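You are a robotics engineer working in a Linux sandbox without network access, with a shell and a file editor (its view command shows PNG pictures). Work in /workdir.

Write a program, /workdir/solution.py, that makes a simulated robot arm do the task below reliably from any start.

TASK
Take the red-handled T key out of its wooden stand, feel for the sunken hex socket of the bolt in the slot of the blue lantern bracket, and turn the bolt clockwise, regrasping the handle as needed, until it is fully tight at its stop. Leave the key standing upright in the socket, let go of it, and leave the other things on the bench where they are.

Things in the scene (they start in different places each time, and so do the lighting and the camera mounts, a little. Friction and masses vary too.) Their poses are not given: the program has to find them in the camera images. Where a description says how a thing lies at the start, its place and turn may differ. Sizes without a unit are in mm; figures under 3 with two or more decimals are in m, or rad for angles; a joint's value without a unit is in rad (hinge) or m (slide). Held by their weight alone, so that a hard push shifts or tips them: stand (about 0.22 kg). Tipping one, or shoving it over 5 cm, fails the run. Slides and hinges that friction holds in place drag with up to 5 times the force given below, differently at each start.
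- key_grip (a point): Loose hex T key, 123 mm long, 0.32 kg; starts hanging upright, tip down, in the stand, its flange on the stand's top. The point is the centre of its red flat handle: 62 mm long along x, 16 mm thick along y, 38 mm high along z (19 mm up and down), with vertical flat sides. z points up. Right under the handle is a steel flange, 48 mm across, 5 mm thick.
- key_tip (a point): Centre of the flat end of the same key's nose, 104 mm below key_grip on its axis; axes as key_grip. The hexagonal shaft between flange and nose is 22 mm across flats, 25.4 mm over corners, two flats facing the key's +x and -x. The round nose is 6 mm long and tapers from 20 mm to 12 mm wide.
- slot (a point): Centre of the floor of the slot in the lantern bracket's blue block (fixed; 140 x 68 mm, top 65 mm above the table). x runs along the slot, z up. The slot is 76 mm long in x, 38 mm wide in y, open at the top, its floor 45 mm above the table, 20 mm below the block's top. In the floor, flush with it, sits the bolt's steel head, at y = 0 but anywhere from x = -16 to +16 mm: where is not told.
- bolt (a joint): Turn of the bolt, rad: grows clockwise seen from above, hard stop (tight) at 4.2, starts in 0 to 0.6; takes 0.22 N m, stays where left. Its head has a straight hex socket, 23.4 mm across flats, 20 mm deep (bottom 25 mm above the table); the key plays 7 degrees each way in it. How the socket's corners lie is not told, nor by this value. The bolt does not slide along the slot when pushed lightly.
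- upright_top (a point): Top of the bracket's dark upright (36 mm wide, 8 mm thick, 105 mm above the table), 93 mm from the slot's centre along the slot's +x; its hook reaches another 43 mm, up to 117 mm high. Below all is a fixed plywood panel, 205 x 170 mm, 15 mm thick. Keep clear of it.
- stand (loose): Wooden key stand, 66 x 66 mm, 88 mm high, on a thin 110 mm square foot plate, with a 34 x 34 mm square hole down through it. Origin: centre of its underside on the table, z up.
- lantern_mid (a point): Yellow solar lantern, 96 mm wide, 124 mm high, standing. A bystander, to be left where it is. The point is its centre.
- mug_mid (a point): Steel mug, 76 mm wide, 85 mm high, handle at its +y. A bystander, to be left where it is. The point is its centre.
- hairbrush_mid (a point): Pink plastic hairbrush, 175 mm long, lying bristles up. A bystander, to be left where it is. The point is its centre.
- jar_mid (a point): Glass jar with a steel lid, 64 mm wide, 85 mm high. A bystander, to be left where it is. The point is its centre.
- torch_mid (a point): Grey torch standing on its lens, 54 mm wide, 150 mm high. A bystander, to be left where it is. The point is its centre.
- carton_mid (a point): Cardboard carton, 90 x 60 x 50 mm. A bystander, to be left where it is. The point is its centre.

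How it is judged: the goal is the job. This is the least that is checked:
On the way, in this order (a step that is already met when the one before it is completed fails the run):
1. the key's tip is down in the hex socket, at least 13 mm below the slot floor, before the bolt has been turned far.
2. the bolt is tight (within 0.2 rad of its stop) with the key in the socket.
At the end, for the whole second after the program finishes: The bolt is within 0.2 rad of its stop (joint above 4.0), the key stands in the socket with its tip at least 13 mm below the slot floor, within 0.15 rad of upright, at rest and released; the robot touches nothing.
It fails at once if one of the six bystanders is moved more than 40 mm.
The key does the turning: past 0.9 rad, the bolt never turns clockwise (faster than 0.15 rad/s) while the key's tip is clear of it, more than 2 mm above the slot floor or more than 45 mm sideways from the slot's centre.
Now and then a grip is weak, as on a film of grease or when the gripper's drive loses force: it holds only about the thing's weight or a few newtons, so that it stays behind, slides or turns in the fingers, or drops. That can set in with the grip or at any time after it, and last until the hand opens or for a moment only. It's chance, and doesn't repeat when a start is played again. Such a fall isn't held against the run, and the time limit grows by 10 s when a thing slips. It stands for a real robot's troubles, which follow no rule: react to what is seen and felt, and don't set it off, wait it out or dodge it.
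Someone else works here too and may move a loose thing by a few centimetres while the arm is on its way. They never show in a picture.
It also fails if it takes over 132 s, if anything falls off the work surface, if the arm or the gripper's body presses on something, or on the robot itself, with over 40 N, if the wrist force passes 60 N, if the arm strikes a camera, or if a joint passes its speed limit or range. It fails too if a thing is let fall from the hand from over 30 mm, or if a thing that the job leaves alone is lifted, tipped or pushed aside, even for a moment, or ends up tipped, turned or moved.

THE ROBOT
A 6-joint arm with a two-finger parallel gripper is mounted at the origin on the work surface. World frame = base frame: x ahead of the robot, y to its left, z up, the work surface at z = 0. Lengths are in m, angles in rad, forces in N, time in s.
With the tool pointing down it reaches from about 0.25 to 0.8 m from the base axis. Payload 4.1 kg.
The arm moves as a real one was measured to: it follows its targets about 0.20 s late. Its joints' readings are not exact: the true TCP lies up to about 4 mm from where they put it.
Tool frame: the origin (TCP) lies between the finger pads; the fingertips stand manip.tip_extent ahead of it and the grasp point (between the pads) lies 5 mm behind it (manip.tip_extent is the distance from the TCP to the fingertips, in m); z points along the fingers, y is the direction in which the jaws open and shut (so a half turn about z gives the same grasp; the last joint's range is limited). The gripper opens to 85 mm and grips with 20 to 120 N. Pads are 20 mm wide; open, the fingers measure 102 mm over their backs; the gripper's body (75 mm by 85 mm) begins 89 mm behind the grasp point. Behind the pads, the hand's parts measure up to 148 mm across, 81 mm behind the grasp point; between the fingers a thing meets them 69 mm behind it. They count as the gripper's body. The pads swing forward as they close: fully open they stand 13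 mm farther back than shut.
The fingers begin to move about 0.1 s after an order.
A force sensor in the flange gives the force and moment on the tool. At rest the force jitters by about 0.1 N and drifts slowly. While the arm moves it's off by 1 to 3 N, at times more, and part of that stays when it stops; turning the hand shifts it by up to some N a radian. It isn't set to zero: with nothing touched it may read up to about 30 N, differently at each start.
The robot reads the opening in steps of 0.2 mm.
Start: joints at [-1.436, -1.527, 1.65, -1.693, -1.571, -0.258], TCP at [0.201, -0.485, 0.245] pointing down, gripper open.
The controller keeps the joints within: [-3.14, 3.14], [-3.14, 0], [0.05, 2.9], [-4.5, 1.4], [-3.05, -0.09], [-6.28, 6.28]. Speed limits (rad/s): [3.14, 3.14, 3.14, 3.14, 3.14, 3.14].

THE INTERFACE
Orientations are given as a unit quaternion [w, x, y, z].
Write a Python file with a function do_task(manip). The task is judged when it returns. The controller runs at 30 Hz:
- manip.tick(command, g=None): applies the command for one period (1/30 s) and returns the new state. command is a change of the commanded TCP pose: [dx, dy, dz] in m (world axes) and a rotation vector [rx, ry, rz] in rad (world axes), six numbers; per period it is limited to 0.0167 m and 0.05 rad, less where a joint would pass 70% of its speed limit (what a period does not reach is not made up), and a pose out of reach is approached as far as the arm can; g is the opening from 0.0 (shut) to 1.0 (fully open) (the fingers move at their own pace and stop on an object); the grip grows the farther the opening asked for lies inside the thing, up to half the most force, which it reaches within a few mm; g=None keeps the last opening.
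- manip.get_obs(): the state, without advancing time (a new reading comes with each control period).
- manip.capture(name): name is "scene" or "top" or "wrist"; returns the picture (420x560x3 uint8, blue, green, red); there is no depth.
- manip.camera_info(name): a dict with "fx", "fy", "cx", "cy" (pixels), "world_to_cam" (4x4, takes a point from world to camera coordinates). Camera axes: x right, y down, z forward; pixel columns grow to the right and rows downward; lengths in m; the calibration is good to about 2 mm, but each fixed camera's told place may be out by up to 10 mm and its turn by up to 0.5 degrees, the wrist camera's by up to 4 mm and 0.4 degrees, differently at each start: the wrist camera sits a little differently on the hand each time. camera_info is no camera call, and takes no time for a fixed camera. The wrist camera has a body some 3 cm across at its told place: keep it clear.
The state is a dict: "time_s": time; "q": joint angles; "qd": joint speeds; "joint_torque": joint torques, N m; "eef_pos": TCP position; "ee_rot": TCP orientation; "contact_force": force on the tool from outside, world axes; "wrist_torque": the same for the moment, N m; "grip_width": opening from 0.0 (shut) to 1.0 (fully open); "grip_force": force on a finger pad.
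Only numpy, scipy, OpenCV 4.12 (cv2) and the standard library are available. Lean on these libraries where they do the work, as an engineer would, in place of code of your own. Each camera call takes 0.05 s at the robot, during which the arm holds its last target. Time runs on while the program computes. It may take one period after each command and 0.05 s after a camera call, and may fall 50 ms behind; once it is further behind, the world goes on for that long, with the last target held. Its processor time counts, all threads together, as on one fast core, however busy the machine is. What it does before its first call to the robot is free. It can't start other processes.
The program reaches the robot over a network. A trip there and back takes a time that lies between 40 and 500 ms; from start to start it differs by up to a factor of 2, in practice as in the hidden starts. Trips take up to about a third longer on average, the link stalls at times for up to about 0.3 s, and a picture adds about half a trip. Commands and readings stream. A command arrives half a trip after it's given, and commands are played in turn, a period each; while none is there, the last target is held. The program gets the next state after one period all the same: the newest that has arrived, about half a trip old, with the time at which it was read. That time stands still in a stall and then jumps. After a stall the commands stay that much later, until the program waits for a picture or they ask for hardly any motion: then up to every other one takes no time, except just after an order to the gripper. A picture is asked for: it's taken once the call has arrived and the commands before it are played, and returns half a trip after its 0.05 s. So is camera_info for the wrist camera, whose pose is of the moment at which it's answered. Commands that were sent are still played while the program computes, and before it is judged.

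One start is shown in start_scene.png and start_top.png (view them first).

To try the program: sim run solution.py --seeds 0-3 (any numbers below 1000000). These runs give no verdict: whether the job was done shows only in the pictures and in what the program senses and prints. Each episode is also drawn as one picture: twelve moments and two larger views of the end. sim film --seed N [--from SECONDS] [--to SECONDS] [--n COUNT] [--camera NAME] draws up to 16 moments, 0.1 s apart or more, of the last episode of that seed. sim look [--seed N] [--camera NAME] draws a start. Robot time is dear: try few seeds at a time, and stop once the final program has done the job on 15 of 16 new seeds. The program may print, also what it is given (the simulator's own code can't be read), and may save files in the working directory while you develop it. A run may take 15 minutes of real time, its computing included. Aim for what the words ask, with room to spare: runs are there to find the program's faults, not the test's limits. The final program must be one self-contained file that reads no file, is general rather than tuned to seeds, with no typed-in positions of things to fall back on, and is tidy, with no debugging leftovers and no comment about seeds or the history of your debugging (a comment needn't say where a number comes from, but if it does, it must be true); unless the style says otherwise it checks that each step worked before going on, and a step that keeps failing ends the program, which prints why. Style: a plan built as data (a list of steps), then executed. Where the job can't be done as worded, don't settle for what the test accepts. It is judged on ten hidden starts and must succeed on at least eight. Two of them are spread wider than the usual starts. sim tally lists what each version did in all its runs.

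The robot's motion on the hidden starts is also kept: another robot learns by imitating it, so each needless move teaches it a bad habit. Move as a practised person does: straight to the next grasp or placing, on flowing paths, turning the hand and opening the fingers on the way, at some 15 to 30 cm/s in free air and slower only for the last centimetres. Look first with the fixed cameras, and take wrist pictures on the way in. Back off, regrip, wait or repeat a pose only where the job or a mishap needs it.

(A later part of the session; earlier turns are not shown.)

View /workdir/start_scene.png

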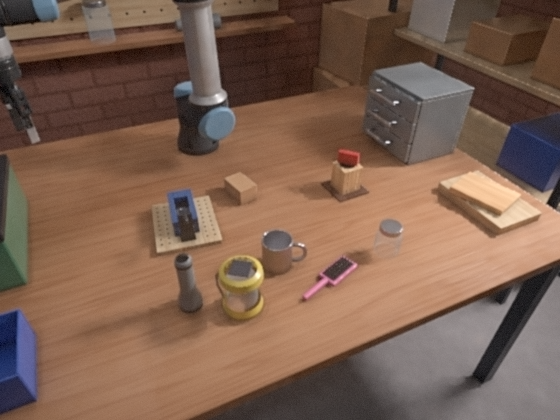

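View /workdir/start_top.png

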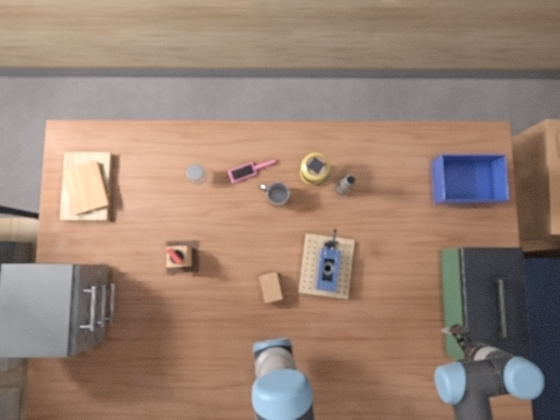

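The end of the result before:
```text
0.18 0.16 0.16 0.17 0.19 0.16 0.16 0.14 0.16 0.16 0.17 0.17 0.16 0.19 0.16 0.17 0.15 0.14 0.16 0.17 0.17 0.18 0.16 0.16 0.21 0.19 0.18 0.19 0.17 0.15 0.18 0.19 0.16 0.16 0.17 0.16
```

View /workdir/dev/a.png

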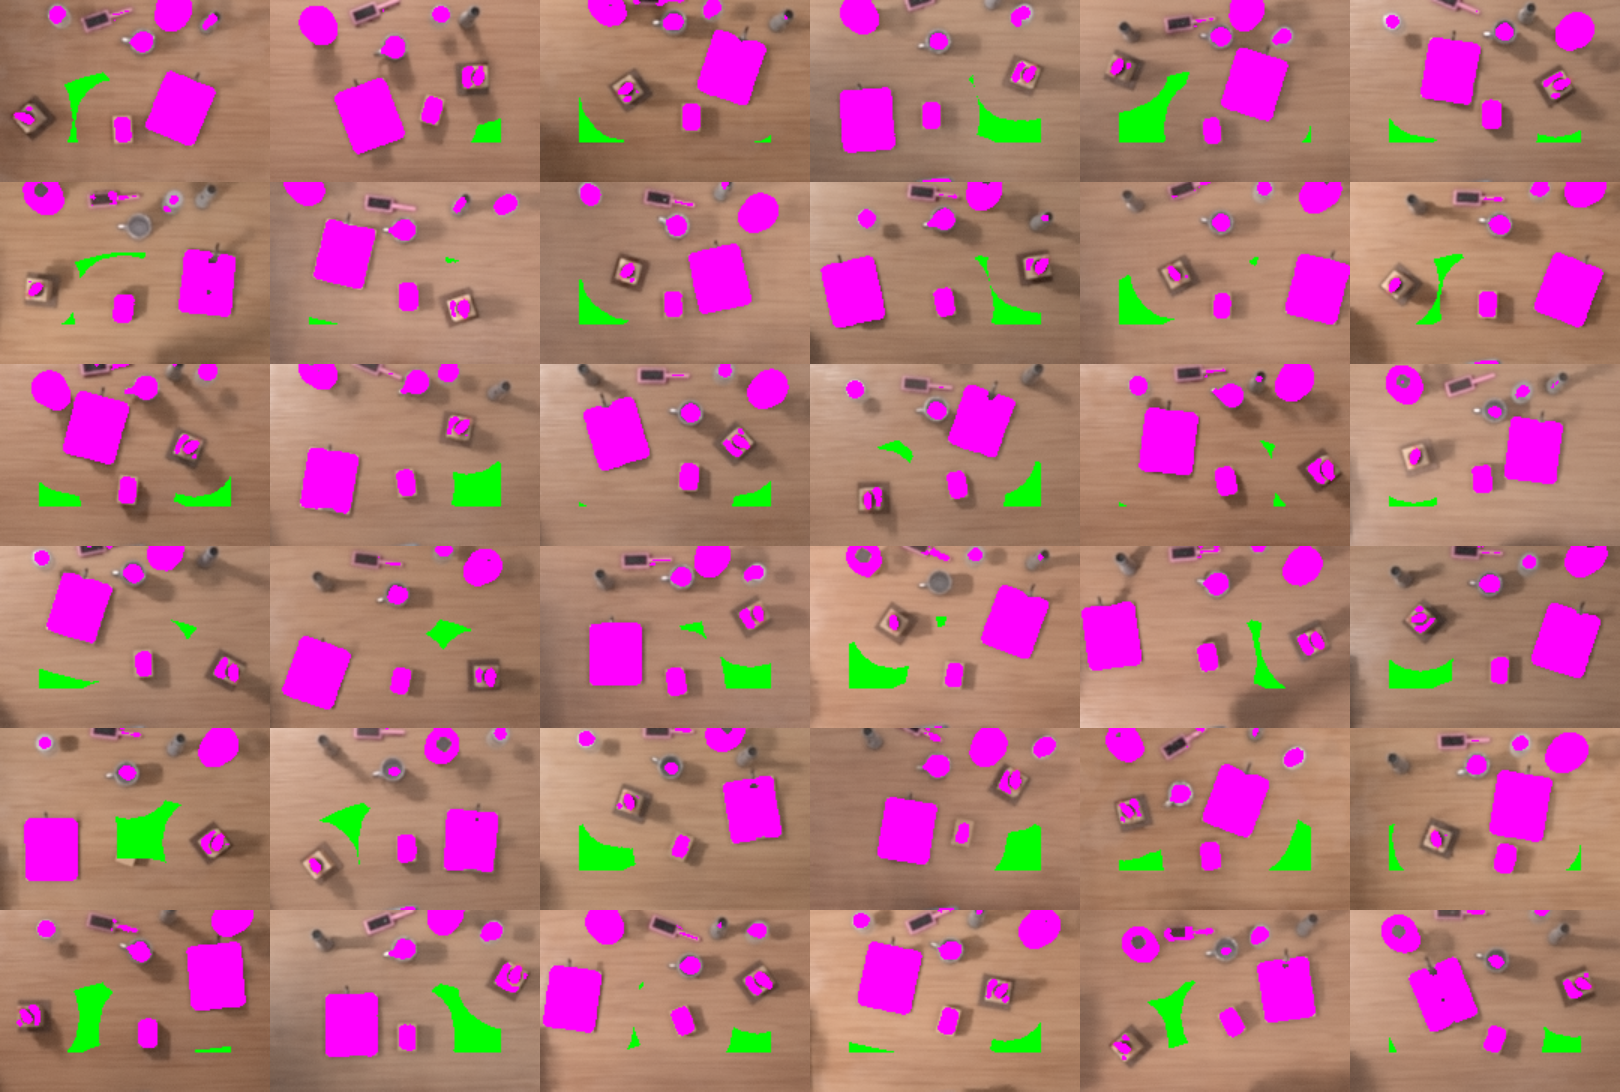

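```bash
cd /workdir && wc -l solution.py && sed -n 1,520p solution.py
```

```bash
cd /workdir && sed -n 520,1200p solution.py
```

```bash
cd /workdir && ls dev dev/runs | head -120; cat dev/t4.py dev/rec.py dev/run.py dev/drop.py dev/show.py; sim tally
```

```text
944 solution.py
"""Take the T key from its stand, seat it in the bracket's hex socket and tighten the bolt.

Poses are (x, y, z, yaw) in the world frame. The hand points down; its yaw is the heading of
the tool's x axis, the side on which the wrist camera sits. Only to stand a fallen key up does
the hand lean; its pose then has two more entries, roll and pitch.
"""
from collections import Counter, deque
from itertools import product

import cv2
import numpy as np
from scipy.optimize import least_squares, minimize
from scipy.spatial.transform import Rotation

cv2.setNumThreads(1)

# The key, about the centre of its handle
HANDLE_HALF = np.array([0.031, 0.008, 0.019])
HANDLE_ROUNDING = 0.0022
FLANGE_RADIUS, FLANGE_THICKNESS = 0.0234, 0.005
SHAFT_RADIUS, KEY_LENGTH, NOSE_LENGTH = 0.0127, 0.104, 0.006
GRIP_Z_IN_STAND = 0.112

# The bracket
BLOCK_SIZE, BLOCK_TOP = np.array([0.140, 0.068]), 0.065
SLOT_FLOOR, SOCKET_DEPTH = 0.045, 0.020
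SOCKET_APOTHEM, HEAD_APOTHEM = 0.0117, 0.0197
UPRIGHT_X = 0.093
GRIP_Z_IN_SOCKET = SLOT_FLOOR - SOCKET_DEPTH + KEY_LENGTH
LEAST_TURN, MOST_TURN, KEY_PLAY = 3.6, 4.2, np.radians(7)

# The robot
DT = 1 / 30
STROKE = 0.085
DOWN = Rotation.from_euler("x", np.pi)
PAD_HALF_WIDTH, PAD_THICKNESS, PAD_HALF_GAP, PAD_TIP = 0.010, 0.0060, 0.0433, 0.0
LAST_JOINT_LIMIT = 6.1
WRIST_TO_TCP, LEAST_WRIST_RADIUS = 0.294, 0.29      # nearer to the base the arm meets itself
FAST, BRISK, SLOW, TURN_RATE = 0.28, 0.20, 0.06, 1.1

CAMERA_ROLL = np.radians(0.9)   # of the wrist camera's told mount, measured by hand-eye calibration
TIP_STIFFNESS = 550.0           # wrist moment per sideways deflection of the held key's tip, N m / m

GRASP_RISE = 0.002      # TCP above the handle's centre, so that the fingertips clear the flange
HOVER_RISE = 0.055      # TCP above the handle's centre for a picture of the standing key
CARRY_Z = 0.275         # the carried key's tip clears the tallest bystander
SIGHT_BACK = 0.064      # this far behind the socket the camera looks straight into it
SIGHT_Z = BLOCK_TOP + KEY_LENGTH + 0.020
SEATED_DEPTH = 0.018
MOST_LEAN = np.radians(65)
TRIES_ASIDE = [(0, 0), (0.007, 0), (-0.007, 0), (0, 0.006), (0, -0.006), (0.014, 0), (-0.014, 0)]
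TRIES_TURNED = [0, 0.16, -0.16, 0.32, -0.32]

# Readings come late, so near a contact the target may only lead the newest one by this much.
PUSH_LEAD, TURN_LEAD = 0.0024, 0.085
TOUCH_FORCE, STOP_TORQUE = 6.0, 0.13


class Mishap(Exception):
    """A step's check failed. The message is a key of REMEDIES."""


# ---------------------------------------------------------------- geometry

def heading(yaw):
    return np.array([np.cos(yaw), np.sin(yaw)])


def wrap(angle, period):
    return (angle + period / 2) % period - period / 2


def place(points, pose):
    """Points given in the frame of `pose`, in the world. A fallen key's pose ends in a rotation vector."""
    if len(pose) == 6:
        return points @ Rotation.from_rotvec(pose[3:]).as_matrix().T + pose[:3]
    c, s = heading(pose[3])
    return points @ np.array([[c, s, 0], [-s, c, 0], [0, 0, 1]]) + pose[:3]


def seen_from(pose, points):
    """World points in the frame of `pose`."""
    return place(points - pose[:3], [0, 0, 0, -pose[3]])


def raised(pose, dz):
    return pose + np.array([0, 0, dz, 0])


def at_height(pose, z):
    return np.r_[pose[:2], z, pose[3]]


def tool_matrix(obs):
    matrix = np.eye(4)
    matrix[:3, :3] = Rotation.from_quat(obs["ee_rot"], scalar_first=True).as_matrix()
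    matrix[:3, 3] = obs["eef_pos"]
    return matrix


# ---------------------------------------------------------------- vision

def segment(a, b, count, margin=0.12):
    """Samples of a straight edge, each a point and a neighbour that gives its direction."""
    a, b = np.array(a, float), np.array(b, float)
    points = a + np.linspace(margin, 1 - margin, count)[:, None] * (b - a)
    return np.stack([points, points + 1e-4 * (b - a) / np.linalg.norm(b - a)], axis=1)


class View:
    """A picture and the camera that took it."""

    def __init__(self, image, info, camera_pose):
        self.image = image.astype(np.float32)
        self.K = np.array([[info["fx"], 0, info["cx"]], [0, info["fy"], info["cy"]], [0, 0, 1]])
        self.R, self.origin = camera_pose[:3, :3], camera_pose[:3, 3]

    def project(self, points):
        p = (points - self.origin) @ self.R @ self.K.T
        return p[..., :2] / p[..., 2:]

    def rays(self, pixels):
        return np.c_[pixels, np.ones(len(pixels))] @ np.linalg.inv(self.K).T @ self.R.T

    def on_plane(self, pixels, z):
        rays = self.rays(pixels)
        return (self.origin + rays * (z - self.origin[2]) / rays[:, 2:])[:, :2]

    def sample(self, pixels):
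        return cv2.remap(self.image, pixels.astype(np.float32), None, cv2.INTER_CUBIC,
                         borderMode=cv2.BORDER_REPLICATE)

    def edge_strength(self, edges, reach):
        """Colour contrast across each edge sample, in quarter pixels up to `reach` either way."""
        ends = self.project(edges)
        tangent = ends[:, 1] - ends[:, 0]
        tangent /= np.linalg.norm(tangent, axis=1, keepdims=True)
        normal = tangent[:, ::-1] * [1, -1]
        steps = np.arange(-reach - 1, reach + 1.01, 0.25)
        across = ends[:, :1] + steps[:, None] * normal[:, None]
        profile = sum(self.sample(across + k * tangent[:, None]) for k in (-1, 0, 1)) / 3
        strength = np.linalg.norm(profile[:, 8:] - profile[:, :-8], axis=2)
        return ends[:, 0], normal, steps[4:-4], strength

    def search(self, edges, pose, shifts, reach):
        """The pose, among `pose` moved by each of `shifts`, whose edges lie on the most contrast."""
        edges = place(edges, pose)
        start, normal, steps, strength = self.edge_strength(edges, reach)
        moved = np.sum((self.project(edges[:, 0] + shifts[:, None]) - start) * normal, axis=2)
        index = np.clip(np.rint((moved - steps[0]) * 4).astype(int), 0, len(steps) - 1)
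        score = np.sqrt(strength)[np.arange(len(edges)), index].sum(axis=1)
        return pose + np.r_[shifts[score.argmax()], 0]

    def fit(self, edges, pose, sigma, reaches):
        """Refine the pose of an edge model. Also returns the share of samples that match."""
        prior = pose
        for reach in reaches:
            start, normal, steps, strength = self.edge_strength(place(edges, pose), reach)
            found = start + steps[strength.argmax(axis=1), None] * normal
            weight = np.minimum(strength.max(axis=1) / 30, 1)

            def miss(p):
                return np.sum((self.project(place(edges[:, 0], p)) - found) * normal, axis=1)

            def residuals(p):
                r = miss(p)
                return np.r_[weight * r / (1 + (4 * r / reach) ** 2) ** 0.35, 0.5 * (p - prior) / sigma]

            pose = least_squares(residuals, pose, x_scale=[1e-3, 1e-3, 1e-3, 0.02], method="lm",
                                 xtol=1e-5, ftol=1e-4).x
        return pose, np.mean((np.abs(miss(pose)) < 1.0) & (weight > 0.3))


def footprint(view, mask, z):
    """Centre, direction and size of the rectangle at height z that a mask shows."""
    points = view.on_plane(np.argwhere(mask)[:, ::-1], z)
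    spread, axes = np.linalg.eigh(np.cov(points.T))
    yaw = wrap(np.arctan2(axes[1, 1], axes[0, 1]), np.pi)
    return points.mean(axis=0), yaw, np.sqrt(12 * np.abs(spread[::-1]))


def redness(image):
    b, g, r = cv2.split(image)
    return (r - g - np.abs(g - b)) / (r + 10)


def handle_mask(view, z):
    """The reddest patch over the bench that is as wide as the handle, or None."""
    red = redness(view.image)
    distance = np.linalg.norm(np.r_[view.on_plane([view.K[:2, 2]], z)[0], z] - view.origin)
    width = int(0.02 * view.K[0, 0] / distance) | 1
    smooth = cv2.blur(red, (width, width))
    peaks = np.argwhere(smooth > 0.24)
    spots = view.on_plane(peaks[:, ::-1], z)
    peaks = peaks[(spots[:, 0] > 0.1) & (np.linalg.norm(spots, axis=1) < 0.85)]
    if not len(peaks):
        return None
    peak = tuple(peaks[smooth[tuple(peaks.T)].argmax()])
    mask = cv2.blur(red, (3, 3)) > max(0.7 * smooth[peak], 0.2)
    labels = cv2.connectedComponents(mask.astype(np.uint8))[1]
    return labels == labels[peak] if labels[peak] else None


def spot_handle(view, grip_z):
    """Rough pose of the key if its handle is at this height, or None."""
    mask = handle_mask(view, grip_z)
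    if mask is None:
        return None
    centre, yaw, size = footprint(view, mask, grip_z + 0.015)
    return np.r_[centre, grip_z, yaw] if 0.02 < size[0] < 0.13 else None


def spot_bracket(view):
    """Pose of the slot, from the blue patch that is shaped like the block, or None."""
    b, _, r = cv2.split(view.image)
    count, labels, stats, _ = cv2.connectedComponentsWithStats(((b - r) > 0.08 * (b + 10)).astype(np.uint8))
    patches = [footprint(view, labels == k, BLOCK_TOP) for k in range(1, count) if 200 < stats[k, 4] < 2000]
    patches = [p for p in patches if 0.25 < np.linalg.norm(p[0]) < 0.85]
    if not patches:
        return None
    centre, yaw, size = min(patches, key=lambda p: np.abs(p[2] - BLOCK_SIZE).sum())
    if np.abs(size - BLOCK_SIZE).sum() > 0.06:
        return None
    slot = np.r_[centre, SLOT_FLOOR, yaw]
    ends = np.array([[[side * x, y, 0.02] for x in np.linspace(0.078, UPRIGHT_X, 4) for y in (-0.01, 0, 0.01)]
                     for side in (1, -1)])
    ahead, behind = view.sample(view.project(place(ends, slot))).mean(axis=1) @ [-1, 0, 1]
    return slot if ahead < behind else slot + [0, 0, 0, np.pi]     # the upright is grey, the wood warm


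def key_edges(view, pose, held):
    """Outline of the handle and of the flange, as the camera sees them."""
    eye = seen_from(pose, view.origin)
    core = HANDLE_HALF - HANDLE_ROUNDING
    edges = []
    for along, count in enumerate((0 if held else 20, 12, 3)):
        i, j = (along + 1) % 3, (along + 2) % 3
        for si, sj in ((-1, -1), (-1, 1), (1, -1), (1, 1)):
            axis, mid = np.eye(3)[along], np.zeros(3)
            mid[[i, j]] = si * core[i], sj * core[j]
            on_outline = (si * eye[i] > HANDLE_HALF[i]) != (sj * eye[j] > HANDLE_HALF[j])
            if on_outline and count:
                out = np.cross(axis, eye - mid)
                mid += HANDLE_ROUNDING * np.sign(out @ mid) * out / np.linalg.norm(out)
                edges.append(segment(mid - core * axis, mid + core * axis, count, 0.08))
    arc = np.radians(np.linspace(40, 110 if held else 140, 24))
    for angle in np.r_[arc, -arc]:
        out = heading(angle)
        point = np.r_[FLANGE_RADIUS * out, -HANDLE_HALF[2] - FLANGE_THICKNESS * (out @ eye[:2] > FLANGE_RADIUS)]
        edges.append([[point, point + 1e-4 * np.array([-out[1], out[0], 0])]])
    return np.concatenate(edges)


def fit_key(view, guess, held, height_sigma=0.004):
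    """Pose of the upright key, and the share of its outline that was found."""
    sigma = [0.01, 0.01, height_sigma, 0.004 if held else 0.2]
    pose, _ = view.fit(key_edges(view, guess, held), guess, sigma, (9, 5))
    return view.fit(key_edges(view, pose, held), pose, sigma, (3, 2))


def fit_socket(view, near, reach):
    """Pose of the socket's rim within `reach` of a place (a flat faces along the yaw), and its match."""
    step, radius = 0.001, 19
    half = int(reach / step) + radius
    y, x = np.mgrid[-half:half + 1, -half:half + 1] * step
    floor = view.sample(view.project(np.dstack([x + near[0], y + near[1], np.full_like(x, SLOT_FLOOR)])))
    floor = np.log(np.maximum(floor[..., 2], 0) + 20)
    y, x = np.mgrid[-radius:radius + 1, -radius:radius + 1] * step
    on_head = (np.hypot(x, y) < 0.0175).astype(np.float32)
    matches = []
    for yaw in np.arange(6) * np.pi / 18:
        size = np.max([np.abs(x * np.cos(a) + y * np.sin(a)) for a in yaw + np.arange(3) * np.pi / 3], axis=0)
        ring = (size > SOCKET_APOTHEM).astype(np.float32)
        score = np.nan_to_num(cv2.matchTemplate(floor, ring, cv2.TM_CCOEFF_NORMED, mask=on_head), posinf=0)
        _, best, _, at = cv2.minMaxLoc(score)
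        matches.append((best, np.r_[near + (np.array(at) + radius - half) * step, SLOT_FLOOR, yaw]))
    match, pose = max(matches, key=lambda m: m[0])
    edges = []
    for apothem in (SOCKET_APOTHEM, HEAD_APOTHEM):
        corners = [np.r_[apothem / np.cos(np.pi / 6) * heading((k + 0.5) * np.pi / 3), 0] for k in range(7)]
        edges += [segment(a, b, 8, 0.18) for a, b in zip(corners, corners[1:])]
    pose, _ = view.fit(np.concatenate(edges), pose, [0.01, 0.01, 1e-5, 0.2], (3, 2, 2))
    return pose, match


def fit_pads(view):
    """Where the open pads appear in the tool frame (zero for a true camera mount), and their match."""
    edges = []
    for side in (-1, 1):
        x, y, back = PAD_HALF_WIDTH, side * PAD_HALF_GAP, side * (PAD_HALF_GAP + PAD_THICKNESS)
        edges += [segment((x, y, PAD_TIP), (-x, y, PAD_TIP), 12),
                  segment((-x, y, PAD_TIP), (-x, y, PAD_TIP - 0.03), 12),
                  segment((x, y, PAD_TIP), (x, y, PAD_TIP - 0.03), 8),
                  segment((x, back, PAD_TIP), (x, back, PAD_TIP - 0.03), 12),
                  segment((x, y, PAD_TIP), (x, back, PAD_TIP), 6, 0.2)]
    edges = np.concatenate(edges)
    shifts = np.mgrid[-14:15, -14:15, -2:3].reshape(3, -1).T * [0.0005, 0.0005, 0.002]
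    pose = view.search(edges, np.array([0, 0, 0, -0.01]), shifts, 26)
    return view.fit(edges, pose, [0.01, 0.01, 0.004, 0.01], (3, 2))


def key_parts():
    """Corners of the key's convex parts: handle, flange, shaft and nose."""
    def prism(radius, corners, *heights):
        return np.array([np.r_[radius * heading((k + 0.5) * 2 * np.pi / corners), z]
                         for k in range(corners) for z in heights])

    chamfered = HANDLE_HALF - HANDLE_ROUNDING * 0.6 * (1 - np.eye(3))
    under, shoulder = -HANDLE_HALF[2] - FLANGE_THICKNESS, NOSE_LENGTH - KEY_LENGTH
    return [np.concatenate([chamfered * signs for signs in product((-1, 1), repeat=3)]),
            prism(FLANGE_RADIUS, 16, -HANDLE_HALF[2], under), prism(SHAFT_RADIUS, 6, under, shoulder),
            np.r_[prism(0.010, 8, shoulder), prism(0.006, 8, -KEY_LENGTH)]]


KEY_PARTS = key_parts()


def fit_fallen_key(views):
    """Full pose of the key from pictures taken at different places, or None."""
    masks = [handle_mask(view, 0.04) for view in views]
    if any(mask is None for mask in masks):
        return None
    rays = [view.rays([np.argwhere(mask).mean(axis=0)[::-1]])[0] for view, mask in zip(views, masks)]
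    across = [np.eye(3) - np.outer(ray, ray) / (ray @ ray) for ray in rays]
    centre = np.linalg.solve(sum(across), sum(a @ view.origin for a, view in zip(across, views)))
    if not 0 < centre[2] < 0.18:
        return None
    evidence = []
    for view in views:
        b, _, r = cv2.split(view.image)
        evidence.append((np.clip((redness(view.image) - 0.25) / 0.06, -1, 1),
                         np.clip((0.27 - np.abs(r - b) / (np.maximum(r, b) + 10)) / 0.08, -0.3, 1)))

    def misfit(pose):
        """Lower the more red the handle covers, and the more grey the steel."""
        score = 0
        for view, beliefs in zip(views, evidence):
            red, steel = np.zeros((2, *view.image.shape[:2]), np.uint8)
            for part, layer in zip(KEY_PARTS, (red, steel, steel, steel)):
                cv2.fillConvexPoly(layer, cv2.convexHull(np.int32(16 * view.project(place(part, pose)))), 1, shift=4)
            score -= sum(cv2.mean(belief, layer)[0] * cv2.countNonZero(layer)
                         for belief, layer in zip(beliefs, (red, cv2.subtract(steel, red))))
        return score

    tilts = (80,) if centre[2] < 0.035 else (5, 30, 55, 80)     # a handle this low lies on the bench
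    starts = [np.r_[centre, Rotation.from_euler("ZYZ", angles, degrees=True).as_rotvec()]
              for angles in product(range(0, 360, 10), tilts, range(0, 180, 30))]
    simplex = np.r_[np.eye(6), np.full((1, 6), -0.4)] * ([0.005] * 3 + [0.15] * 3)
    fits = [minimize(misfit, start, method="Nelder-Mead", options=dict(initial_simplex=start + simplex, maxfev=300))
            for start in sorted(starts, key=misfit)[:5]]
    return min(fits, key=lambda fit: fit.fun).x


def bench_clearance(view):
    """Points on the bench, and how far each is from anything that is not its reddish wood."""
    step = 0.005
    x, y = np.mgrid[0.2:0.8:step, -0.45:0.45:step]
    red = cv2.medianBlur(redness(view.sample(view.project(np.dstack([x, y, np.full_like(x, 0.04)])))), 5)
    wood = np.pad((red > 0.55 * np.median(red)) & (red < 0.25), 1).astype(np.uint8)
    return np.c_[x.ravel(), y.ravel()], step * cv2.distanceTransform(wood, cv2.DIST_L2, 5)[1:-1, 1:-1].ravel()


def plan_pickup(key):
    """The hand's full pose for taking a fallen key by its handle.

    The jaws stay nearly level. The fingers lean a little toward the tip, so that they need not
    lean too far to stand the key up.
    """
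    rotation = Rotation.from_rotvec(key[3:])
    x_axis, y_axis, up = rotation.as_matrix().T
    tilt = np.arccos(up[2])
    level = np.cross(up, [0, 0, 1]) / np.sin(tilt)
    face = x_axis if abs(x_axis @ level) > abs(y_axis @ level) and tilt > 0.3 else y_axis
    twist = wrap(np.arctan2(np.cross(level, face) @ up, level @ face), np.pi)
    most_twist = np.arcsin(min(0.2 / np.sin(tilt), 1))
    jaws = Rotation.from_rotvec(np.clip(twist, -most_twist, most_twist) * up).apply(level)
    below = np.cross(up, jaws)
    lean = np.clip(tilt - 0.38, 0.05, MOST_LEAN)
    fingers, camera_side = -up * np.cos(lean) + below * np.sin(lean), -up * np.sin(lean) - below * np.cos(lean)
    hand = Rotation.from_matrix(np.c_[camera_side, np.cross(fingers, camera_side), fingers])
    return np.r_[key[:2], max(key[2], 0.024), (hand * DOWN).as_euler("ZXY")]


# ---------------------------------------------------------------- the arm

class Arm:
    """Streams smooth paths to the robot and keeps the commanded pose and the newest state."""

    def __init__(self, manip):
        self.manip = manip
        self.lens = manip.camera_info("wrist")
        self.obs = manip.get_obs()
        self.mount = np.linalg.inv(self.lens["world_to_cam"] @ tool_matrix(self.obs))
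        self.mount[:3, :3] = Rotation.from_euler("z", CAMERA_ROLL).as_matrix() @ self.mount[:3, :3]
        self.target, self.lean = np.zeros(4), np.zeros(2)
        self.target = self.pose
        self.opening = 1.0
        self.trips = []

    @property
    def pose(self):
        yaw = (Rotation.from_quat(self.obs["ee_rot"], scalar_first=True) * DOWN).as_euler("ZXY")[0]
        return np.r_[self.obs["eef_pos"], self.target[3] + wrap(yaw - self.target[3], 2 * np.pi)]

    @property
    def leaning(self):
        return np.abs(self.lean).max() > 0.01

    @property
    def gap(self):
        return self.obs["grip_width"] * STROKE

    @property
    def wrench(self):
        return np.r_[self.obs["contact_force"], self.obs["wrist_torque"]]

    @property
    def lag(self):
        """Time from a command to the reading that shows it."""
        return 0.24 + np.median(self.trips)

    @property
    def turn_left(self):
        """How far the last joint can still turn the hand clockwise from its target."""
        return LAST_JOINT_LIMIT - self.obs["q"][5] - (self.pose[3] - self.target[3])

    def tick(self, target):
        old, new = np.r_[self.target, self.lean], np.r_[target, self.lean][:6]
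        turn = Rotation.from_euler("ZXY", new[3:]) * Rotation.from_euler("ZXY", old[3:]).inv()
        self.target, self.lean = new[:4], new[4:]
        self.obs = self.manip.tick(np.r_[(new - old)[:3], turn.as_rotvec()], self.opening)

    def follow(self, targets, until=None):
        """Send the targets in turn; returns True if `until` cut that short."""
        for target in targets:
            self.tick(target)
            if until and until():
                return True
        return False

    def hold(self, seconds, until=None):
        return self.follow([self.target] * round(seconds / DT), until)

    def move(self, *legs, blend=0.6, until=None):
        """Go along straight legs (pose, speed), with the corners and both ends smoothed."""
        poses, times = [np.r_[self.target, self.lean]], [0.0]
        for pose, speed in legs:
            poses.append(np.r_[pose, poses[-1][4:]][:6])
            step = poses[-1] - poses[-2]
            angle = np.linalg.norm(step[3:] * [1, 1.6, 1.6])
            times.append(times[-1] + max(np.linalg.norm(step[:3]) / speed, angle / TURN_RATE, DT))
        kernel = np.hanning(round(blend / DT) + 2)[1:-1]
        ticks = np.arange(2 - len(kernel), np.ceil(times[-1] / DT) + len(kernel)) * DT
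        path = [np.convolve(np.interp(ticks, times, axis), kernel / kernel.sum(), "valid")
                for axis in np.transpose(poses)]
        return self.follow(np.transpose(path), until)

    def look(self, camera, settle=0.2):
        if camera == "wrist":
            self.hold(settle)
        asked = self.obs["time_s"]
        image = self.manip.capture(camera)
        self.obs = self.manip.get_obs()
        self.trips.append(max(self.obs["time_s"] - asked - 0.05, 0) / 1.5)
        if camera == "wrist":
            return View(image, self.lens, tool_matrix(self.obs) @ self.mount)
        info = self.manip.camera_info(camera)
        return View(image, info, np.linalg.inv(info["world_to_cam"]))


# ---------------------------------------------------------------- the steps

class StopDetector:
    """Tells the bolt's stop from its drag.

    The wrist sensor is quiet, but its offset is a sinusoid of the hand's yaw. The last joint's
    torque has no offset, but it is noisy and feels the hand's inertia. Both have to rise.
    """

    def __init__(self):
        self.running = []       # yaw, wrist torque and joint torque while the bolt turned
        self.recent = deque(maxlen=3)

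    @property
    def drag(self):
        return np.median(self.running, axis=0)[2]

    def note(self, yaw, obs, bolt_turning):
        self.recent.append((yaw, obs["wrist_torque"][2], obs["joint_torque"][5]))
        if bolt_turning:
            self.running.append(self.recent[-1])

    def at_stop(self):
        yaw, wrist, _ = self.recent[-1]
        past = np.array([row for row in self.running if abs(row[0] - yaw) > 0.15])
        if len(past) < 20:
            return False
        weights = np.linalg.lstsq(np.c_[np.ones(len(past)), heading(past[:, 0]).T], past[:, 1])[0]
        return (wrist > weights @ np.r_[1, heading(yaw)] + STOP_TORQUE
                and np.mean(self.recent, axis=0)[2] > self.drag + STOP_TORQUE / 2)


class Job:
    """The steps, and what they hand on to each other."""

    def __init__(self, manip):
        self.arm = Arm(manip)
        self.overview = None        # the top camera's picture of the start
        self.key = None             # the key's pose where it was last known to be
        self.fallen = None          # the full pose of a fallen key
        self.upright_lean = None    # the hand's roll and pitch that stand the picked-up key upright
        self.key_turn = 0.0         # of the handle against the hand's yaw, while the hand leans
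        self.slot = None
        self.socket = None          # the socket's rim; its yaw is the hand's when the key went in
        self.in_hand = None         # the handle's centre, seen from the hand
        self.squeeze = None         # the grip force when in_hand was last known
        self.height_bias = 0.0      # of heights measured with the wrist camera
        self.mount_checked = False
        self.free_wrench = None     # the wrist sensor's reading while nothing is touched
        self.tries_aside = self.tries_turned = 0
```

```text
        self.tries_aside = self.tries_turned = 0
        self.stop = StopDetector()

    # -------- what is felt and seen

    def check_held(self):
        if self.arm.gap < 0.006:
            hand = self.arm.pose
            if np.linalg.norm(hand[:2] - self.key[:2]) < 0.015 and self.key[2] == GRIP_Z_IN_STAND:
                raise Mishap("the key stayed in the stand")
            self.key = at_height(hand, 0.05)
            raise Mishap("the key fell")

    def key_shifted(self):
        return abs(self.arm.obs["grip_force"] - self.squeeze) > 3.5

    def grip_firm(self):
        return self.arm.obs["grip_force"] > 50 and 0.010 < self.arm.gap < 0.0145

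    def hand_for(self, depth, yaw):
        """The hand's pose that holds the key's tip this deep in the socket."""
        grip = np.r_[self.socket[:2], SLOT_FLOOR - depth + KEY_LENGTH, yaw]
        return np.r_[place(-self.in_hand, grip), yaw]

    def depth(self, hand):
        return SLOT_FLOOR + KEY_LENGTH - hand[2] - self.in_hand[2]

    def sight_pose(self):
        yaw = self.slot[3] + np.clip(self.arm.target[3] - self.slot[3], -0.5, 0.5)
        return np.r_[self.slot[:2] - SIGHT_BACK * heading(yaw), SIGHT_Z, yaw]

    def standing_key(self, view, grip_z):
        """The key that stands at this height in a wrist picture, its yaw the one nearer the hand's."""
        guess = spot_handle(view, grip_z)
        if guess is None:
            return None
        key, match = fit_key(view, guess, held=False)
        print("  key", key, match)
        key[3] = self.arm.target[3] + wrap(key[3] - self.arm.target[3], np.pi)
        return key if match > 0.5 and abs(key[2] - self.height_bias - grip_z) < 0.010 else None

    def held_key(self, view):
        """The handle's centre seen from the hand: at its known height, unless the key has slid."""
        hand = self.arm.pose
        expected = raised(np.r_[place(self.in_hand, hand), hand[3]], self.height_bias)
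        key, match = fit_key(view, expected, held=True)
        print("  free", (seen_from(expected, key[:3])) * 1e3, match, self.arm.obs["grip_force"] - self.squeeze)
        if match > 0.6 and abs(key[2] - expected[2]) < 0.0045 and not self.key_shifted():
            key, match = fit_key(view, (key + expected) / 2, held=True, height_sigma=1e-5)
            height = self.in_hand[2]
        else:
            guesses = [raised(expected, -slide) for slide in (0.008, 0.016, 0.024)] + [spot_handle(view, expected[2])]
            fits = [fit_key(view, np.r_[guess[:3], hand[3]], held=True) for guess in guesses if guess is not None]
            key, match = max([(key, match)] + fits, key=lambda fit: fit[1])
            height = key[2] - hand[2] - self.height_bias
        print("  held", (seen_from(hand, key[:3])) * 1e3, height, match)
        return np.r_[seen_from(hand, key[:3])[:2], height] if match > 0.4 else None

    # -------- fetching the key

    def survey(self):
        self.overview = self.arm.look("top")
        self.key, self.slot = spot_handle(self.overview, GRIP_Z_IN_STAND), spot_bracket(self.overview)
        if self.key is None or self.slot is None:
            raise Mishap("the top camera does not show the key and the bracket")
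        on_the_way = (2 * self.slot[3] + self.arm.target[3]) / 3
        self.key[3] = on_the_way + wrap(self.key[3] - on_the_way, np.pi)

    def reach(self):
        arm = self.arm
        arm.opening = 1.0
        hover = raised(self.key, HOVER_RISE)
        way = hover - arm.target
        distance = np.linalg.norm(way[:2])
        over_bystanders = [(at_height(hover - way * 0.07 / distance, 0.215), FAST)] if distance > 0.12 else []
        arm.move(*over_bystanders, (hover, BRISK))

    def sight_key(self):
        arm = self.arm
        view = arm.look("wrist")
        if not self.mount_checked:
            pads, match = fit_pads(View(view.image, arm.lens, arm.mount))
            print("  pads", pads * 1e3, match)
            if match > 0.5:
                arm.mount[:3, 3] -= pads[:3]
                self.mount_checked = True
                view = View(view.image, arm.lens, tool_matrix(arm.obs) @ arm.mount)
        key = self.standing_key(view, self.key[2])
        if key is None:
            raise Mishap("the key is not where it was")
        print("  moved", (key - self.key) * 1e3)
        self.height_bias = key[2] - self.key[2]
        self.key = at_height(key, self.key[2])

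    def grasp(self):
        arm = self.arm
        free = arm.wrench
        if arm.move((raised(self.key, 0.04), 0.12), (raised(self.key, GRASP_RISE), 0.10), blend=0.4,
                    until=lambda: (arm.wrench - free)[2] > 12):
            raise Mishap("the fingers did not get a firm grip")
        arm.opening = 0.0
        if not arm.hold(arm.lag + 1.0, until=self.grip_firm):
            raise Mishap("the fingers did not get a firm grip")
        arm.hold(2 * DT)
        self.in_hand, self.squeeze = np.array([0, 0, -GRASP_RISE]), arm.obs["grip_force"]

    def carry(self):
        arm, sight = self.arm, self.sight_pose()
        arm.move((at_height(arm.target, CARRY_Z), BRISK), (at_height(sight, CARRY_Z), FAST), (sight, BRISK),
                 until=self.check_held)

    # -------- seating it

    def sight_socket(self):
        arm = self.arm
        view = arm.look("wrist")
        self.check_held()
        hand, in_hand = arm.pose, self.held_key(view)
        socket, match = fit_socket(view, self.slot[:2], 0.045)
        print("  socket", socket, match, arm.lag)
        if in_hand is None or match < 0.65:
            raise Mishap("the wrist camera does not show the key and the socket")
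        self.in_hand, self.squeeze = in_hand, arm.obs["grip_force"]
        turn = wrap(socket[3] - hand[3], np.pi / 3)
        if arm.turn_left + turn < MOST_TURN + 0.5:
            turn += np.pi / 3
        self.socket = np.r_[socket[:2] + (arm.target - hand)[:2], SLOT_FLOOR, hand[3] + turn]
        self.tries_aside = self.tries_turned = 0

    def aim(self):
        arm, yaw = self.arm, self.socket[3]
        above = self.hand_for(SLOT_FLOOR - BLOCK_TOP - 0.008, yaw)
        legs = [(above, 0.15), (self.hand_for(-0.002, yaw), SLOW)]
        if arm.target[2] < above[2]:
            legs.insert(0, (at_height(arm.target, above[2] + 0.01), 0.1))
        self.free_wrench = None
        if arm.move(*legs, blend=0.5, until=self.key_shifted):
            raise Mishap("the key shifted in the fingers")

    def insert(self):
        """Lower the key by feel until its hexagon is well down in the socket."""
        arm, yaw = self.arm, self.socket[3]
        depth = entry = self.depth(arm.target)
        deadline, readings = arm.obs["time_s"] + 25, deque(maxlen=8)
        while (reached := self.depth(arm.pose)) < SEATED_DEPTH - PUSH_LEAD:
            self.check_held()
            if self.free_wrench is None:
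                readings.append(arm.wrench)
                if reached > entry - 0.001:
                    self.free_wrench = np.median(readings, axis=0)
            elif (arm.wrench - self.free_wrench)[2] > TOUCH_FORCE or arm.obs["time_s"] > deadline:
                print("  blocked", reached, arm.wrench - self.free_wrench)
                arm.tick(self.hand_for(reached - 0.001, yaw))
                if abs(reached - NOSE_LENGTH) < 0.0045:
                    raise Mishap("the hexagon caught on the rim")
                raise self.missed()
            limit = min(max(reached, entry) + PUSH_LEAD, SEATED_DEPTH)
            depth = max(depth, min(depth + PUSH_LEAD / arm.lag * DT, limit))
            arm.tick(self.hand_for(depth, yaw))
        print("  in", arm.wrench - self.free_wrench)

    def missed(self):
        return Mishap("the righted key missed the socket" if self.arm.leaning else "the key missed the socket")

    def feel_centre(self):
        """Run the nose once round the socket's walls and take the centre of where it touched."""
        arm, yaw = self.arm, self.socket[3]
        centre, touches = arm.target, []
        stiffness = TIP_STIFFNESS * (0.3 + 0.7 * np.cos(arm.lean[1]))      # leaning shortens the lever

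        def note_touch():
            felt = arm.wrench - self.free_wrench
            if np.linalg.norm(felt[3:5]) > 0.15 and felt[2] < 3:
                touches.append((arm.pose - centre)[:2] + felt[[4, 3]] * [-1, 1] / stiffness)

        share = np.linspace(0, 1, 70)
        radius = 0.0045 * np.interp(share, [0, 0.12, 0.88, 1], [0, 1, 1, 0])
        circle = radius * heading(2.6 * np.pi * share)
        arm.follow(centre + np.c_[circle.T, np.zeros((len(share), 2))], until=note_touch)
        arm.hold(arm.lag / 2, until=note_touch)
        if len(touches) < 15:
            raise self.missed()
        walls = heading(yaw + self.key_turn + np.arange(6) * np.pi / 3)
        fit = least_squares(lambda p: np.r_[((touches - p[:2]) @ walls).max(axis=1) - p[2], p[2] - 0.0024],
                            [0, 0, 0.0024], loss="soft_l1", f_scale=3e-4, x_scale=1e-3, gtol=1e-12)
        print("  felt", seen_from(np.r_[0, 0, 0, yaw], np.r_[fit.x[:2], 0]) * 1e3, fit.x[2] * 1e3, len(touches), np.std(fit.fun) * 1e3)
        self.socket[:2] += fit.x[:2]
        self.in_hand[2] += self.depth(centre) - (NOSE_LENGTH - 0.001)
        arm.move((self.hand_for(self.depth(centre), yaw), SLOW), blend=0.2)

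    def try_turned(self):
        arm = self.arm
        self.tries_turned += 1
        self.socket[3] += TRIES_TURNED[self.tries_turned] - TRIES_TURNED[self.tries_turned - 1]
        arm.hold(arm.lag)
        before = arm.wrench
        arm.move((self.hand_for(self.depth(arm.target), self.socket[3]), SLOW), blend=0.3)
        arm.hold(arm.lag)
        self.free_wrench += arm.wrench - before

    def try_aside(self):
        arm, yaw = self.arm, self.socket[3]
        self.tries_aside += 1
        shift = np.subtract(TRIES_ASIDE[self.tries_aside], TRIES_ASIDE[self.tries_aside - 1])
        self.socket[:3] = place(np.r_[shift, 0], self.socket)
        depth = min(self.depth(arm.target), 0) - 0.002
        arm.move((raised(arm.target, self.depth(arm.target) - depth), SLOW), (self.hand_for(depth, yaw), 0.03),
                 blend=0.2)
        arm.hold(arm.lag)

    def back_off(self):
        arm = self.arm
        arm.move((at_height(arm.target, SIGHT_Z + 0.01), 0.1), (raised(self.sight_pose(), 0.01), 0.15),
                 blend=0.3, until=self.check_held)

    # -------- turning the bolt

    def tighten(self):
        """Turn briskly as far as the stop cannot be, then gently until the torque rises."""
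        arm = self.arm
        start = yaw = arm.target[3]
        brisk_end = self.socket[3] - LEAST_TURN
        rate = 0.0
        while True:
            now = arm.pose[3]
            turned = self.socket[3] - now
            if arm.leaning or not self.grip_firm() or arm.turn_left < 0:
                raise Mishap("the handle needs a new grip")
            self.stop.note(now, arm.obs, bolt_turning=start - now > 0.45)
            if turned > LEAST_TURN - 0.2 and self.stop.at_stop():
                print("  stop", turned, self.stop.drag, now - yaw)
                return
            if turned > MOST_TURN + 2 * KEY_PLAY + 0.3:
                raise Mishap("no stop was felt")
            gentle = TURN_LEAD / arm.lag
            rate = min(rate + 2.5 * DT, TURN_RATE, np.sqrt(gentle ** 2 + 4 * max(yaw - brisk_end, 0)))
            yaw = min(yaw, max(yaw - rate * DT, min(now, brisk_end) - TURN_LEAD))
            arm.tick(self.hand_for(SEATED_DEPTH, yaw))

    def let_go(self):
        arm = self.arm
        arm.opening, gap = 1.0, arm.gap
        if not arm.hold(arm.lag + 1.0, until=lambda: arm.gap > min(gap + 0.009, 0.08)):
            raise Mishap("the fingers did not open")

    def withdraw(self):
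        """Rise clear of the handle and bring the hand upright above it."""
        arm = self.arm
        hover = at_height(arm.target, GRIP_Z_IN_SOCKET + HOVER_RISE)
        upright = [(np.r_[hover + [0, 0, 0, self.key_turn], 0, 0], BRISK)] if arm.leaning else []
        arm.move((hover, BRISK), *upright, blend=0.4)
        self.socket[3] += self.key_turn
        self.key_turn = 0.0

    def inspect(self):
        key = self.standing_key(self.arm.look("wrist"), GRIP_Z_IN_SOCKET)
        if key is None or np.linalg.norm(key[:2] - self.socket[:2]) > 0.015:
            self.key = at_height(self.socket, 0.05)
            raise Mishap("the key does not stand in the socket")
        print("  end", (key[:2] - self.socket[:2]) * 1e3, (key[2] - self.height_bias - GRIP_Z_IN_SOCKET) * 1e3)
        self.key = at_height(key, GRIP_Z_IN_SOCKET)

    def prepare_regrip(self):
        """Centre on the seated key, half a turn back if the last joint could not finish from here."""
        self.socket[:2] = self.key[:2]
        if self.arm.turn_left < MOST_TURN + 0.5 - (self.socket[3] - self.arm.target[3]):
            self.key[3] += np.pi
            self.socket[3] += np.pi

    # -------- after a fall

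    def search(self):
        """Find the key with the scene camera, then measure how it lies from two wrist pictures."""
        arm = self.arm
        arm.opening, self.key_turn = 1.0, 0.0
        arm.move((np.r_[at_height(arm.target, CARRY_Z), arm.lean], BRISK),
                 (np.r_[at_height(arm.target, CARRY_Z), 0, 0], BRISK), blend=0.4)
        yaw, views = arm.target[3], [arm.look("scene")]
        for aside, z in ((0, CARRY_Z), (0.06, 0.21), (-0.06, 0.21)):
            spot = spot_handle(views[-1], 0.05)
            self.key = self.key if spot is None else spot
            arm.move((np.r_[place(np.array([-0.045, aside, 0]), np.r_[self.key[:2], z, yaw]), yaw], BRISK))
            views.append(arm.look("wrist", settle=0.4))
        self.fallen = fit_fallen_key(views[-2:])
        if self.fallen is None:
            raise Mishap("the key cannot be found")
        centre, (x_axis, _, up) = self.fallen[:3], Rotation.from_rotvec(self.fallen[3:]).as_matrix().T
        print("  fallen", centre, Rotation.from_rotvec(self.fallen[3:]).as_euler("ZYZ", degrees=True))
        self.key = np.r_[centre, yaw + wrap(np.arctan2(x_axis[1], x_axis[0]) - yaw, np.pi)]
        at_bracket = np.linalg.norm(centre[:2] - self.slot[:2]) < 0.04
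        if not at_bracket and abs(centre[2] - GRIP_Z_IN_STAND) < 0.015 and up[2] > 0.85:
            self.key[2] = GRIP_Z_IN_STAND
            raise Mishap("the key stayed in the stand")
        if at_bracket and abs(centre[2] - GRIP_Z_IN_SOCKET) < 0.008 and up[2] > 0.95:
            self.key[2] = GRIP_Z_IN_SOCKET
            self.socket = at_height(self.key, SLOT_FLOOR)
            raise Mishap("the key fell into the socket")

    def check_room(self):
        points, clearance = bench_clearance(self.overview)
        grip = plan_pickup(self.fallen)
        backward = Rotation.from_euler("ZXY", grip[3:]).apply([0, 0, 1])
        room = clearance[np.linalg.norm(points - grip[:2] - 0.06 * backward[:2], axis=1).argmin()]
        print("  room", room)
        if grip[2] < 0.06 and room < 0.10 or np.linalg.norm((grip[:3] + WRIST_TO_TCP * backward)[:2]) < LEAST_WRIST_RADIUS:
            raise Mishap("there is no room to take the fallen key by its handle")

    def take(self, grip, opening):
        """Come in along the fingers, the last part by feel, and close on the fallen key."""
        arm = self.arm
        backward = np.r_[Rotation.from_euler("ZXY", grip[3:]).apply([0, 0, 1]), 0, 0, 0]
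        before = grip + 0.06 * backward
        arm.opening = opening
        arm.move((np.r_[before[:2], 0.21, before[3:]], BRISK), (before, 0.15), (grip + 0.012 * backward, SLOW))
        free = arm.wrench
        if arm.move((grip, PUSH_LEAD / arm.lag), blend=0.2, until=lambda: np.linalg.norm((arm.wrench - free)[:3]) > 8):
            arm.tick(np.r_[arm.pose[:3], grip[3:]] + 0.002 * backward)
        arm.opening = 0.0
        if not arm.hold(arm.lag + 1.0, until=lambda: arm.obs["grip_force"] > 45 and arm.gap > 0.008):
            raise Mishap("the key fell")
        print("  picked", arm.gap, arm.wrench - free)

    def move_clear(self):
        """Take the fallen key by its shaft and lay it on the nearest free wood, across the reach."""
        arm = self.arm
        shaft = place(np.array([0, 0, -0.055]), self.fallen)
        to_tip = shaft - self.fallen[:3]
        yaw = arm.target[3] + wrap(np.arctan2(to_tip[1], to_tip[0]) - arm.target[3], np.pi)
        self.take(np.r_[shaft[:2], max(shaft[2], 0.019), yaw, 0, 0], opening=0.5)
        hangs = arm.target[2] - min(place(part, self.fallen)[:, 2].min() for part in KEY_PARTS)
        points, clearance = bench_clearance(self.overview)
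        cost = np.linalg.norm(points - shaft[:2], axis=1) - 10 * np.minimum(clearance, 0.14)
        spot = points[np.where(np.abs(np.linalg.norm(points, axis=1) - 0.47) < 0.1, cost, np.inf).argmin()]
        across = np.arctan2(spot[1], spot[0]) + np.pi / 2
        self.key = np.r_[spot, hangs + 0.009, yaw + wrap(across - yaw, np.pi)]
        arm.move((at_height(arm.target, 0.2), BRISK), (at_height(self.key, 0.2), BRISK),
                 (raised(self.key, 0.02), 0.15), (self.key, 0.04), until=self.check_held)
        arm.hold(0.2)
        self.let_go()

    def pick_up(self):
        arm, grip = self.arm, plan_pickup(self.fallen)
        self.take(grip, opening=1.0)
        to_tool = Rotation.from_quat(arm.obs["ee_rot"], scalar_first=True).inv()
        yaw, _, pitch = ((to_tool * Rotation.from_rotvec(self.fallen[3:])).inv() * DOWN).as_euler("ZXY")
        self.key_turn, self.upright_lean = -yaw, [0, pitch]     # the jaws have squared and centred the key
        centre = to_tool.apply(self.fallen[:3] - arm.obs["eef_pos"]) * [1, 0, 1]
        self.in_hand = (Rotation.from_euler("y", pitch) * DOWN).apply(centre)
        print("  in hand", self.in_hand * 1e3, np.degrees([self.key_turn, pitch]))

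    def stand_up(self):
        """Carry the key to the bracket, sight the socket, and lean the hand until the key is upright."""
        arm = self.arm
        outward = np.arctan2(self.slot[1], self.slot[0])
        side = 1 if outward < 0 else -1     # the wrist goes across the reach, toward the bench's middle
        yaw = outward / 2 + side * np.pi / 2
        sight = np.r_[place(np.array([-0.05, -0.08 * side, 0]), np.r_[self.slot[:2], CARRY_Z, yaw]), yaw]
        arm.move((at_height(arm.target, 0.23), 0.15), (np.r_[sight, 0, 0], BRISK), until=self.check_held)
        socket, match = fit_socket(arm.look("wrist", settle=0.4), self.slot[:2], 0.045)
        if match < 0.65:
            raise Mishap("the socket cannot be seen past the key")
        yaw += wrap(socket[3] - self.key_turn - yaw, np.pi / 3)
        self.key_turn = self.slot[3] + wrap(yaw + self.key_turn - self.slot[3], np.pi) - yaw
        self.socket, self.free_wrench = np.r_[socket[:3], yaw], None
        self.tries_aside = self.tries_turned = 0
        above = self.hand_for(SLOT_FLOOR - BLOCK_TOP - 0.002, yaw)
        arm.move((np.r_[at_height(above, CARRY_Z), self.upright_lean], BRISK), (above, 0.1), until=self.check_held)


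# ---------------------------------------------------------------- the plan

FINISH = [Job.tighten, Job.let_go, Job.withdraw, Job.inspect]
INSERT = [Job.insert, *FINISH]
SEAT = [Job.sight_socket, Job.aim, *INSERT]
FETCH = [Job.reach, Job.sight_key, Job.grasp, Job.carry, *SEAT]
PLAN = [Job.survey, *FETCH]

FEEL = [Job.feel_centre, *INSERT]
TURN_AND_FEEL = [Job.try_turned, *FEEL]
ASIDE = [Job.try_aside, *INSERT]
LOOK_AGAIN = [Job.back_off, *SEAT]
TAKE_SEATED = [Job.inspect, Job.prepare_regrip, Job.grasp, *FINISH]
REGRIP = [Job.let_go, Job.withdraw, *TAKE_SEATED]
STAND_UP = [Job.pick_up, Job.stand_up, *INSERT]
RECOVER = [Job.search, Job.check_room, *STAND_UP]

# For each mishap, the plan for the rest of the job after its first, second, ... occurrence.
REMEDIES = {
    "the top camera does not show the key and the bracket": [PLAN] * 2,
    "the key is not where it was": [RECOVER] * 2,
    "the fingers did not get a firm grip": [RECOVER] * 3,
    "the key stayed in the stand": [FETCH] * 4,
    "the key fell": [RECOVER] * 3,
    "the key cannot be found": [RECOVER],
    "there is no room to take the fallen key by its handle": [[Job.move_clear, Job.search, *STAND_UP]] * 2,
    "the key fell into the socket": [[Job.reach, *TAKE_SEATED]] * 2,
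    "the key shifted in the fingers": [LOOK_AGAIN] * 3,
    "the wrist camera does not show the key and the socket": [LOOK_AGAIN] * 2,
    "the hexagon caught on the rim": [FEEL] * 2 + [TURN_AND_FEEL] * 4,
    "the key missed the socket": [LOOK_AGAIN] + [ASIDE] * 6,
    "the righted key missed the socket": [ASIDE] * 6,
    "the handle needs a new grip": [REGRIP] * 4,
    "no stop was felt": [REGRIP],
    "the key does not stand in the socket": [RECOVER],
}


def do_task(manip):
    np.set_printoptions(precision=4, suppress=True)
    job, steps, mishaps = Job(manip), deque(PLAN), Counter()
    while steps:
        step = steps.popleft()
        manip.marks.append((step.__name__, len(manip.log)))
        try:
            step(job)
        except Mishap as mishap:
            why = str(mishap)
            print(f"{job.arm.obs['time_s']:.1f} s, {step.__name__}: {why}")
            remedies = REMEDIES.get(why, [])[mishaps[why]:]
            if not remedies:
                print("No remedy is left: giving up.")
                return
            mishaps[why] += 1
            steps = deque(remedies[0])
    print("The bolt is tight and the key stands in its socket.")
```

```text
dev:
a.png
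b.png
ba.pkl
ba.py
drop.py
ev.py
ev2.py
exp1.py
fk.py
g.py
med0.png
med1.png
med2.png
p1_173.pkl
p1_249.pkl
p1_341.pkl
p2_177.pkl
p2_232.pkl
p2_344.pkl
plot.py
probe0.py
probe1.py
probe2.py
rec.py
run.py
runs
s0_0_1081.pkl
show.py
sol_v1.py
t1.py
t2.py
t3.py
t4.py
top
v1.py
v2.py
v3.py
v4.py
v5.py
v6.py
vis.py

dev/runs:
a_21_62.pkl
a_68_8.pkl
a_6_206.pkl
a_76_240.pkl
b_21_62.pkl
b_68_8.pkl
b_6_206.pkl
b_76_240.pkl
c_170_51.pkl
c_21_62.pkl
c_32_33.pkl
c_68_8.pkl
c_6_206.pkl
c_76_240.pkl
d_112_87.pkl
d_32_33.pkl
d_3_122.pkl
d_40_15.pkl
d_49_145.pkl
d_61_48.pkl
d_74_21.pkl
d_75_105.pkl
e_188_65.pkl
e_32_65.pkl
e_38_92.pkl
e_80_10.pkl
e_83_90.pkl
e_93_39.pkl
f_188_65.pkl
f_32_65.pkl
import sys,pickle;sys.path.insert(0,'.')
from solution import *
info=pickle.load(open('dev/s0_0_1081.pkl','rb'))['top'][1];ims=[]
for i in range(36):
    v=View(cv2.imread('dev/top/%d.png'%i),info,np.linalg.inv(info['world_to_cam']));p,c=bench_clearance(v)
    im=np.clip(v.sample(v.project(np.c_[p,0*c+.04].reshape(-1,180,3))),0,255).astype(np.uint8);c=c.reshape(-1,180);r=np.linalg.norm(p,axis=1).reshape(-1,180)
    im[c==0]=(255,0,255);im[(c>.13)&(abs(r-.47)<.1)]=(0,255,0);ims.append(cv2.resize(im[::-1,::-1],None,fx=1.5,fy=1.5));print(round(float(c[abs(r-.47)<.1].max()),2),end=' ')
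cv2.imwrite('dev/a.png',np.vstack([np.hstack(ims[i*6:i*6+6]) for i in range(6)]))
import pickle,numpy as np,hashlib
class Rec:
    def __init__(s,m):
        s.m=m;s.log=[];s.pics=[];s.tip_extent=m.tip_extent;s.c=np.zeros(6);s.marks=[];s.o0=m.get_obs();s.info={}
    def tick(s,c,g=None):
        s.c=s.c+np.array(c);o=s.m.tick(c,g);s.log.append((s.c,g,o));return o
    def get_obs(s):return s.m.get_obs()
    def camera_info(s,n):
        i=s.m.camera_info(n);s.info[n]=(i,s.m.get_obs());return i
    def capture(s,n):
        im=s.m.capture(n);s.pics.append(dict(cam=n,im=im,o=s.m.get_obs(),i=len(s.log)));return im
    def save(s,tag):
        name='/workdir/dev/runs/%s_%.0f_%.0f.pkl'%(tag,abs(s.o0['contact_force'][0])*10,abs(s.o0['contact_force'][2])*10)
        pickle.dump(dict(log=s.log,pics=s.pics,o0=s.o0,info=s.info,marks=s.marks),open(name,'wb'));print(name)
import sys,traceback
sys.path[:0]=['/workdir','/workdir/dev']
import solution,rec
def do_task(m):
    r=rec.Rec(m)
    try: solution.do_task(r)
    except Exception: traceback.print_exc(file=sys.stdout)
    r.save('d')
import sys,traceback
sys.path[:0]=['/workdir','/workdir/dev']
import solution as S,rec,numpy as np
class Drop(rec.Rec):
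    n=None
    def tick(s,c,g=None):
        if s.n is None and s.marks and s.marks[-1][0]=='carry':
            s.n=len(s.log)+int(36+(abs(s.o0['contact_force'][0])*1000)%40);print('drop at',s.n-len(s.log))
        if s.n and s.n<=len(s.log)<s.n+8:g=.24
        return super().tick(c,g)
def do_task(m):
    r=Drop(m)
    try: S.do_task(r)
    except Exception: traceback.print_exc(file=sys.stdout)
    r.save('f')
import pickle,sys,numpy as np
from scipy.spatial.transform import Rotation as R
np.set_printoptions(precision=2,suppress=True,linewidth=200)
d=pickle.load(open('dev/runs/%s.pkl'%sys.argv[1],'rb'));print(d['marks']);M=dict(d['marks'][::-1]);M['end']=len(d['log'])
f=lambda s:M[s] if s in M else int(s)
def yaw(o):
    m=R.from_quat(o['ee_rot'],scalar_first=True).as_matrix();return np.arctan2(m[1,0],m[0,0])
for i in range(f(sys.argv[2]),min(f(sys.argv[3]),M['end']),int(sys.argv[4])):
    c,g,o=d['log'][i];print(i,'%.2f'%o['time_s'],'cmd',(c[:3]+d['o0']['eef_pos'])*1e3,'%.3f'%(c[5]+yaw(d['o0'])),'at',o['eef_pos']*1e3,'%.3f'%yaw(o),g,'%.1f %.1f'%(o['grip_width']*85,o['grip_force']),o['contact_force'],o['wrist_torque'])
version 1, dev/probe0.py: 1 runs, on seeds 0; peak wrist force 0 N, highest fall 0 mm, largest shift of a thing to be left alone 0 mm
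version 2, dev/probe1.py: 3 runs, on seeds 0-2; peak wrist force 6 N, highest fall 0 mm, largest shift of a thing to be left alone 0 mm
version 3, dev/probe2.py: 3 runs, on seeds 0-2; peak wrist force 1 N, highest fall 0 mm, largest shift of a thing to be left alone 0 mm
version 4, dev/run.py: 4 runs, on seeds 0-3; peak wrist force 40 N, highest fall 0 mm, largest shift of a thing to be left alone 0 mm
version 5, dev/exp1.py: 4 runs, on seeds 0-3; peak wrist force 39 N, highest fall 0 mm, largest shift of a thing to be left alone 0 mm
version 6, dev/run.py: 6 runs, on seeds 0-5; peak wrist force 13 N, highest fall 0 mm, largest shift of a thing to be left alone 0 mm
version 7, dev/run.py: 8 runs, on seeds 5-12; peak wrist force 8 N, highest fall 0 mm, largest shift of a thing to be left alone 0 mm
version 8, dev/drop.py: 6 runs, on seeds 13-18; peak wrist force 7 N, highest fall 135 mm, largest shift of a thing to be left alone 14 mm
version 9, dev/drop.py: 8 runs, on seeds 15-18; peak wrist force 61 N, highest fall 145 mm, largest shift of a thing to be left alone 24 mm
The program as it stands hasn't run.
```

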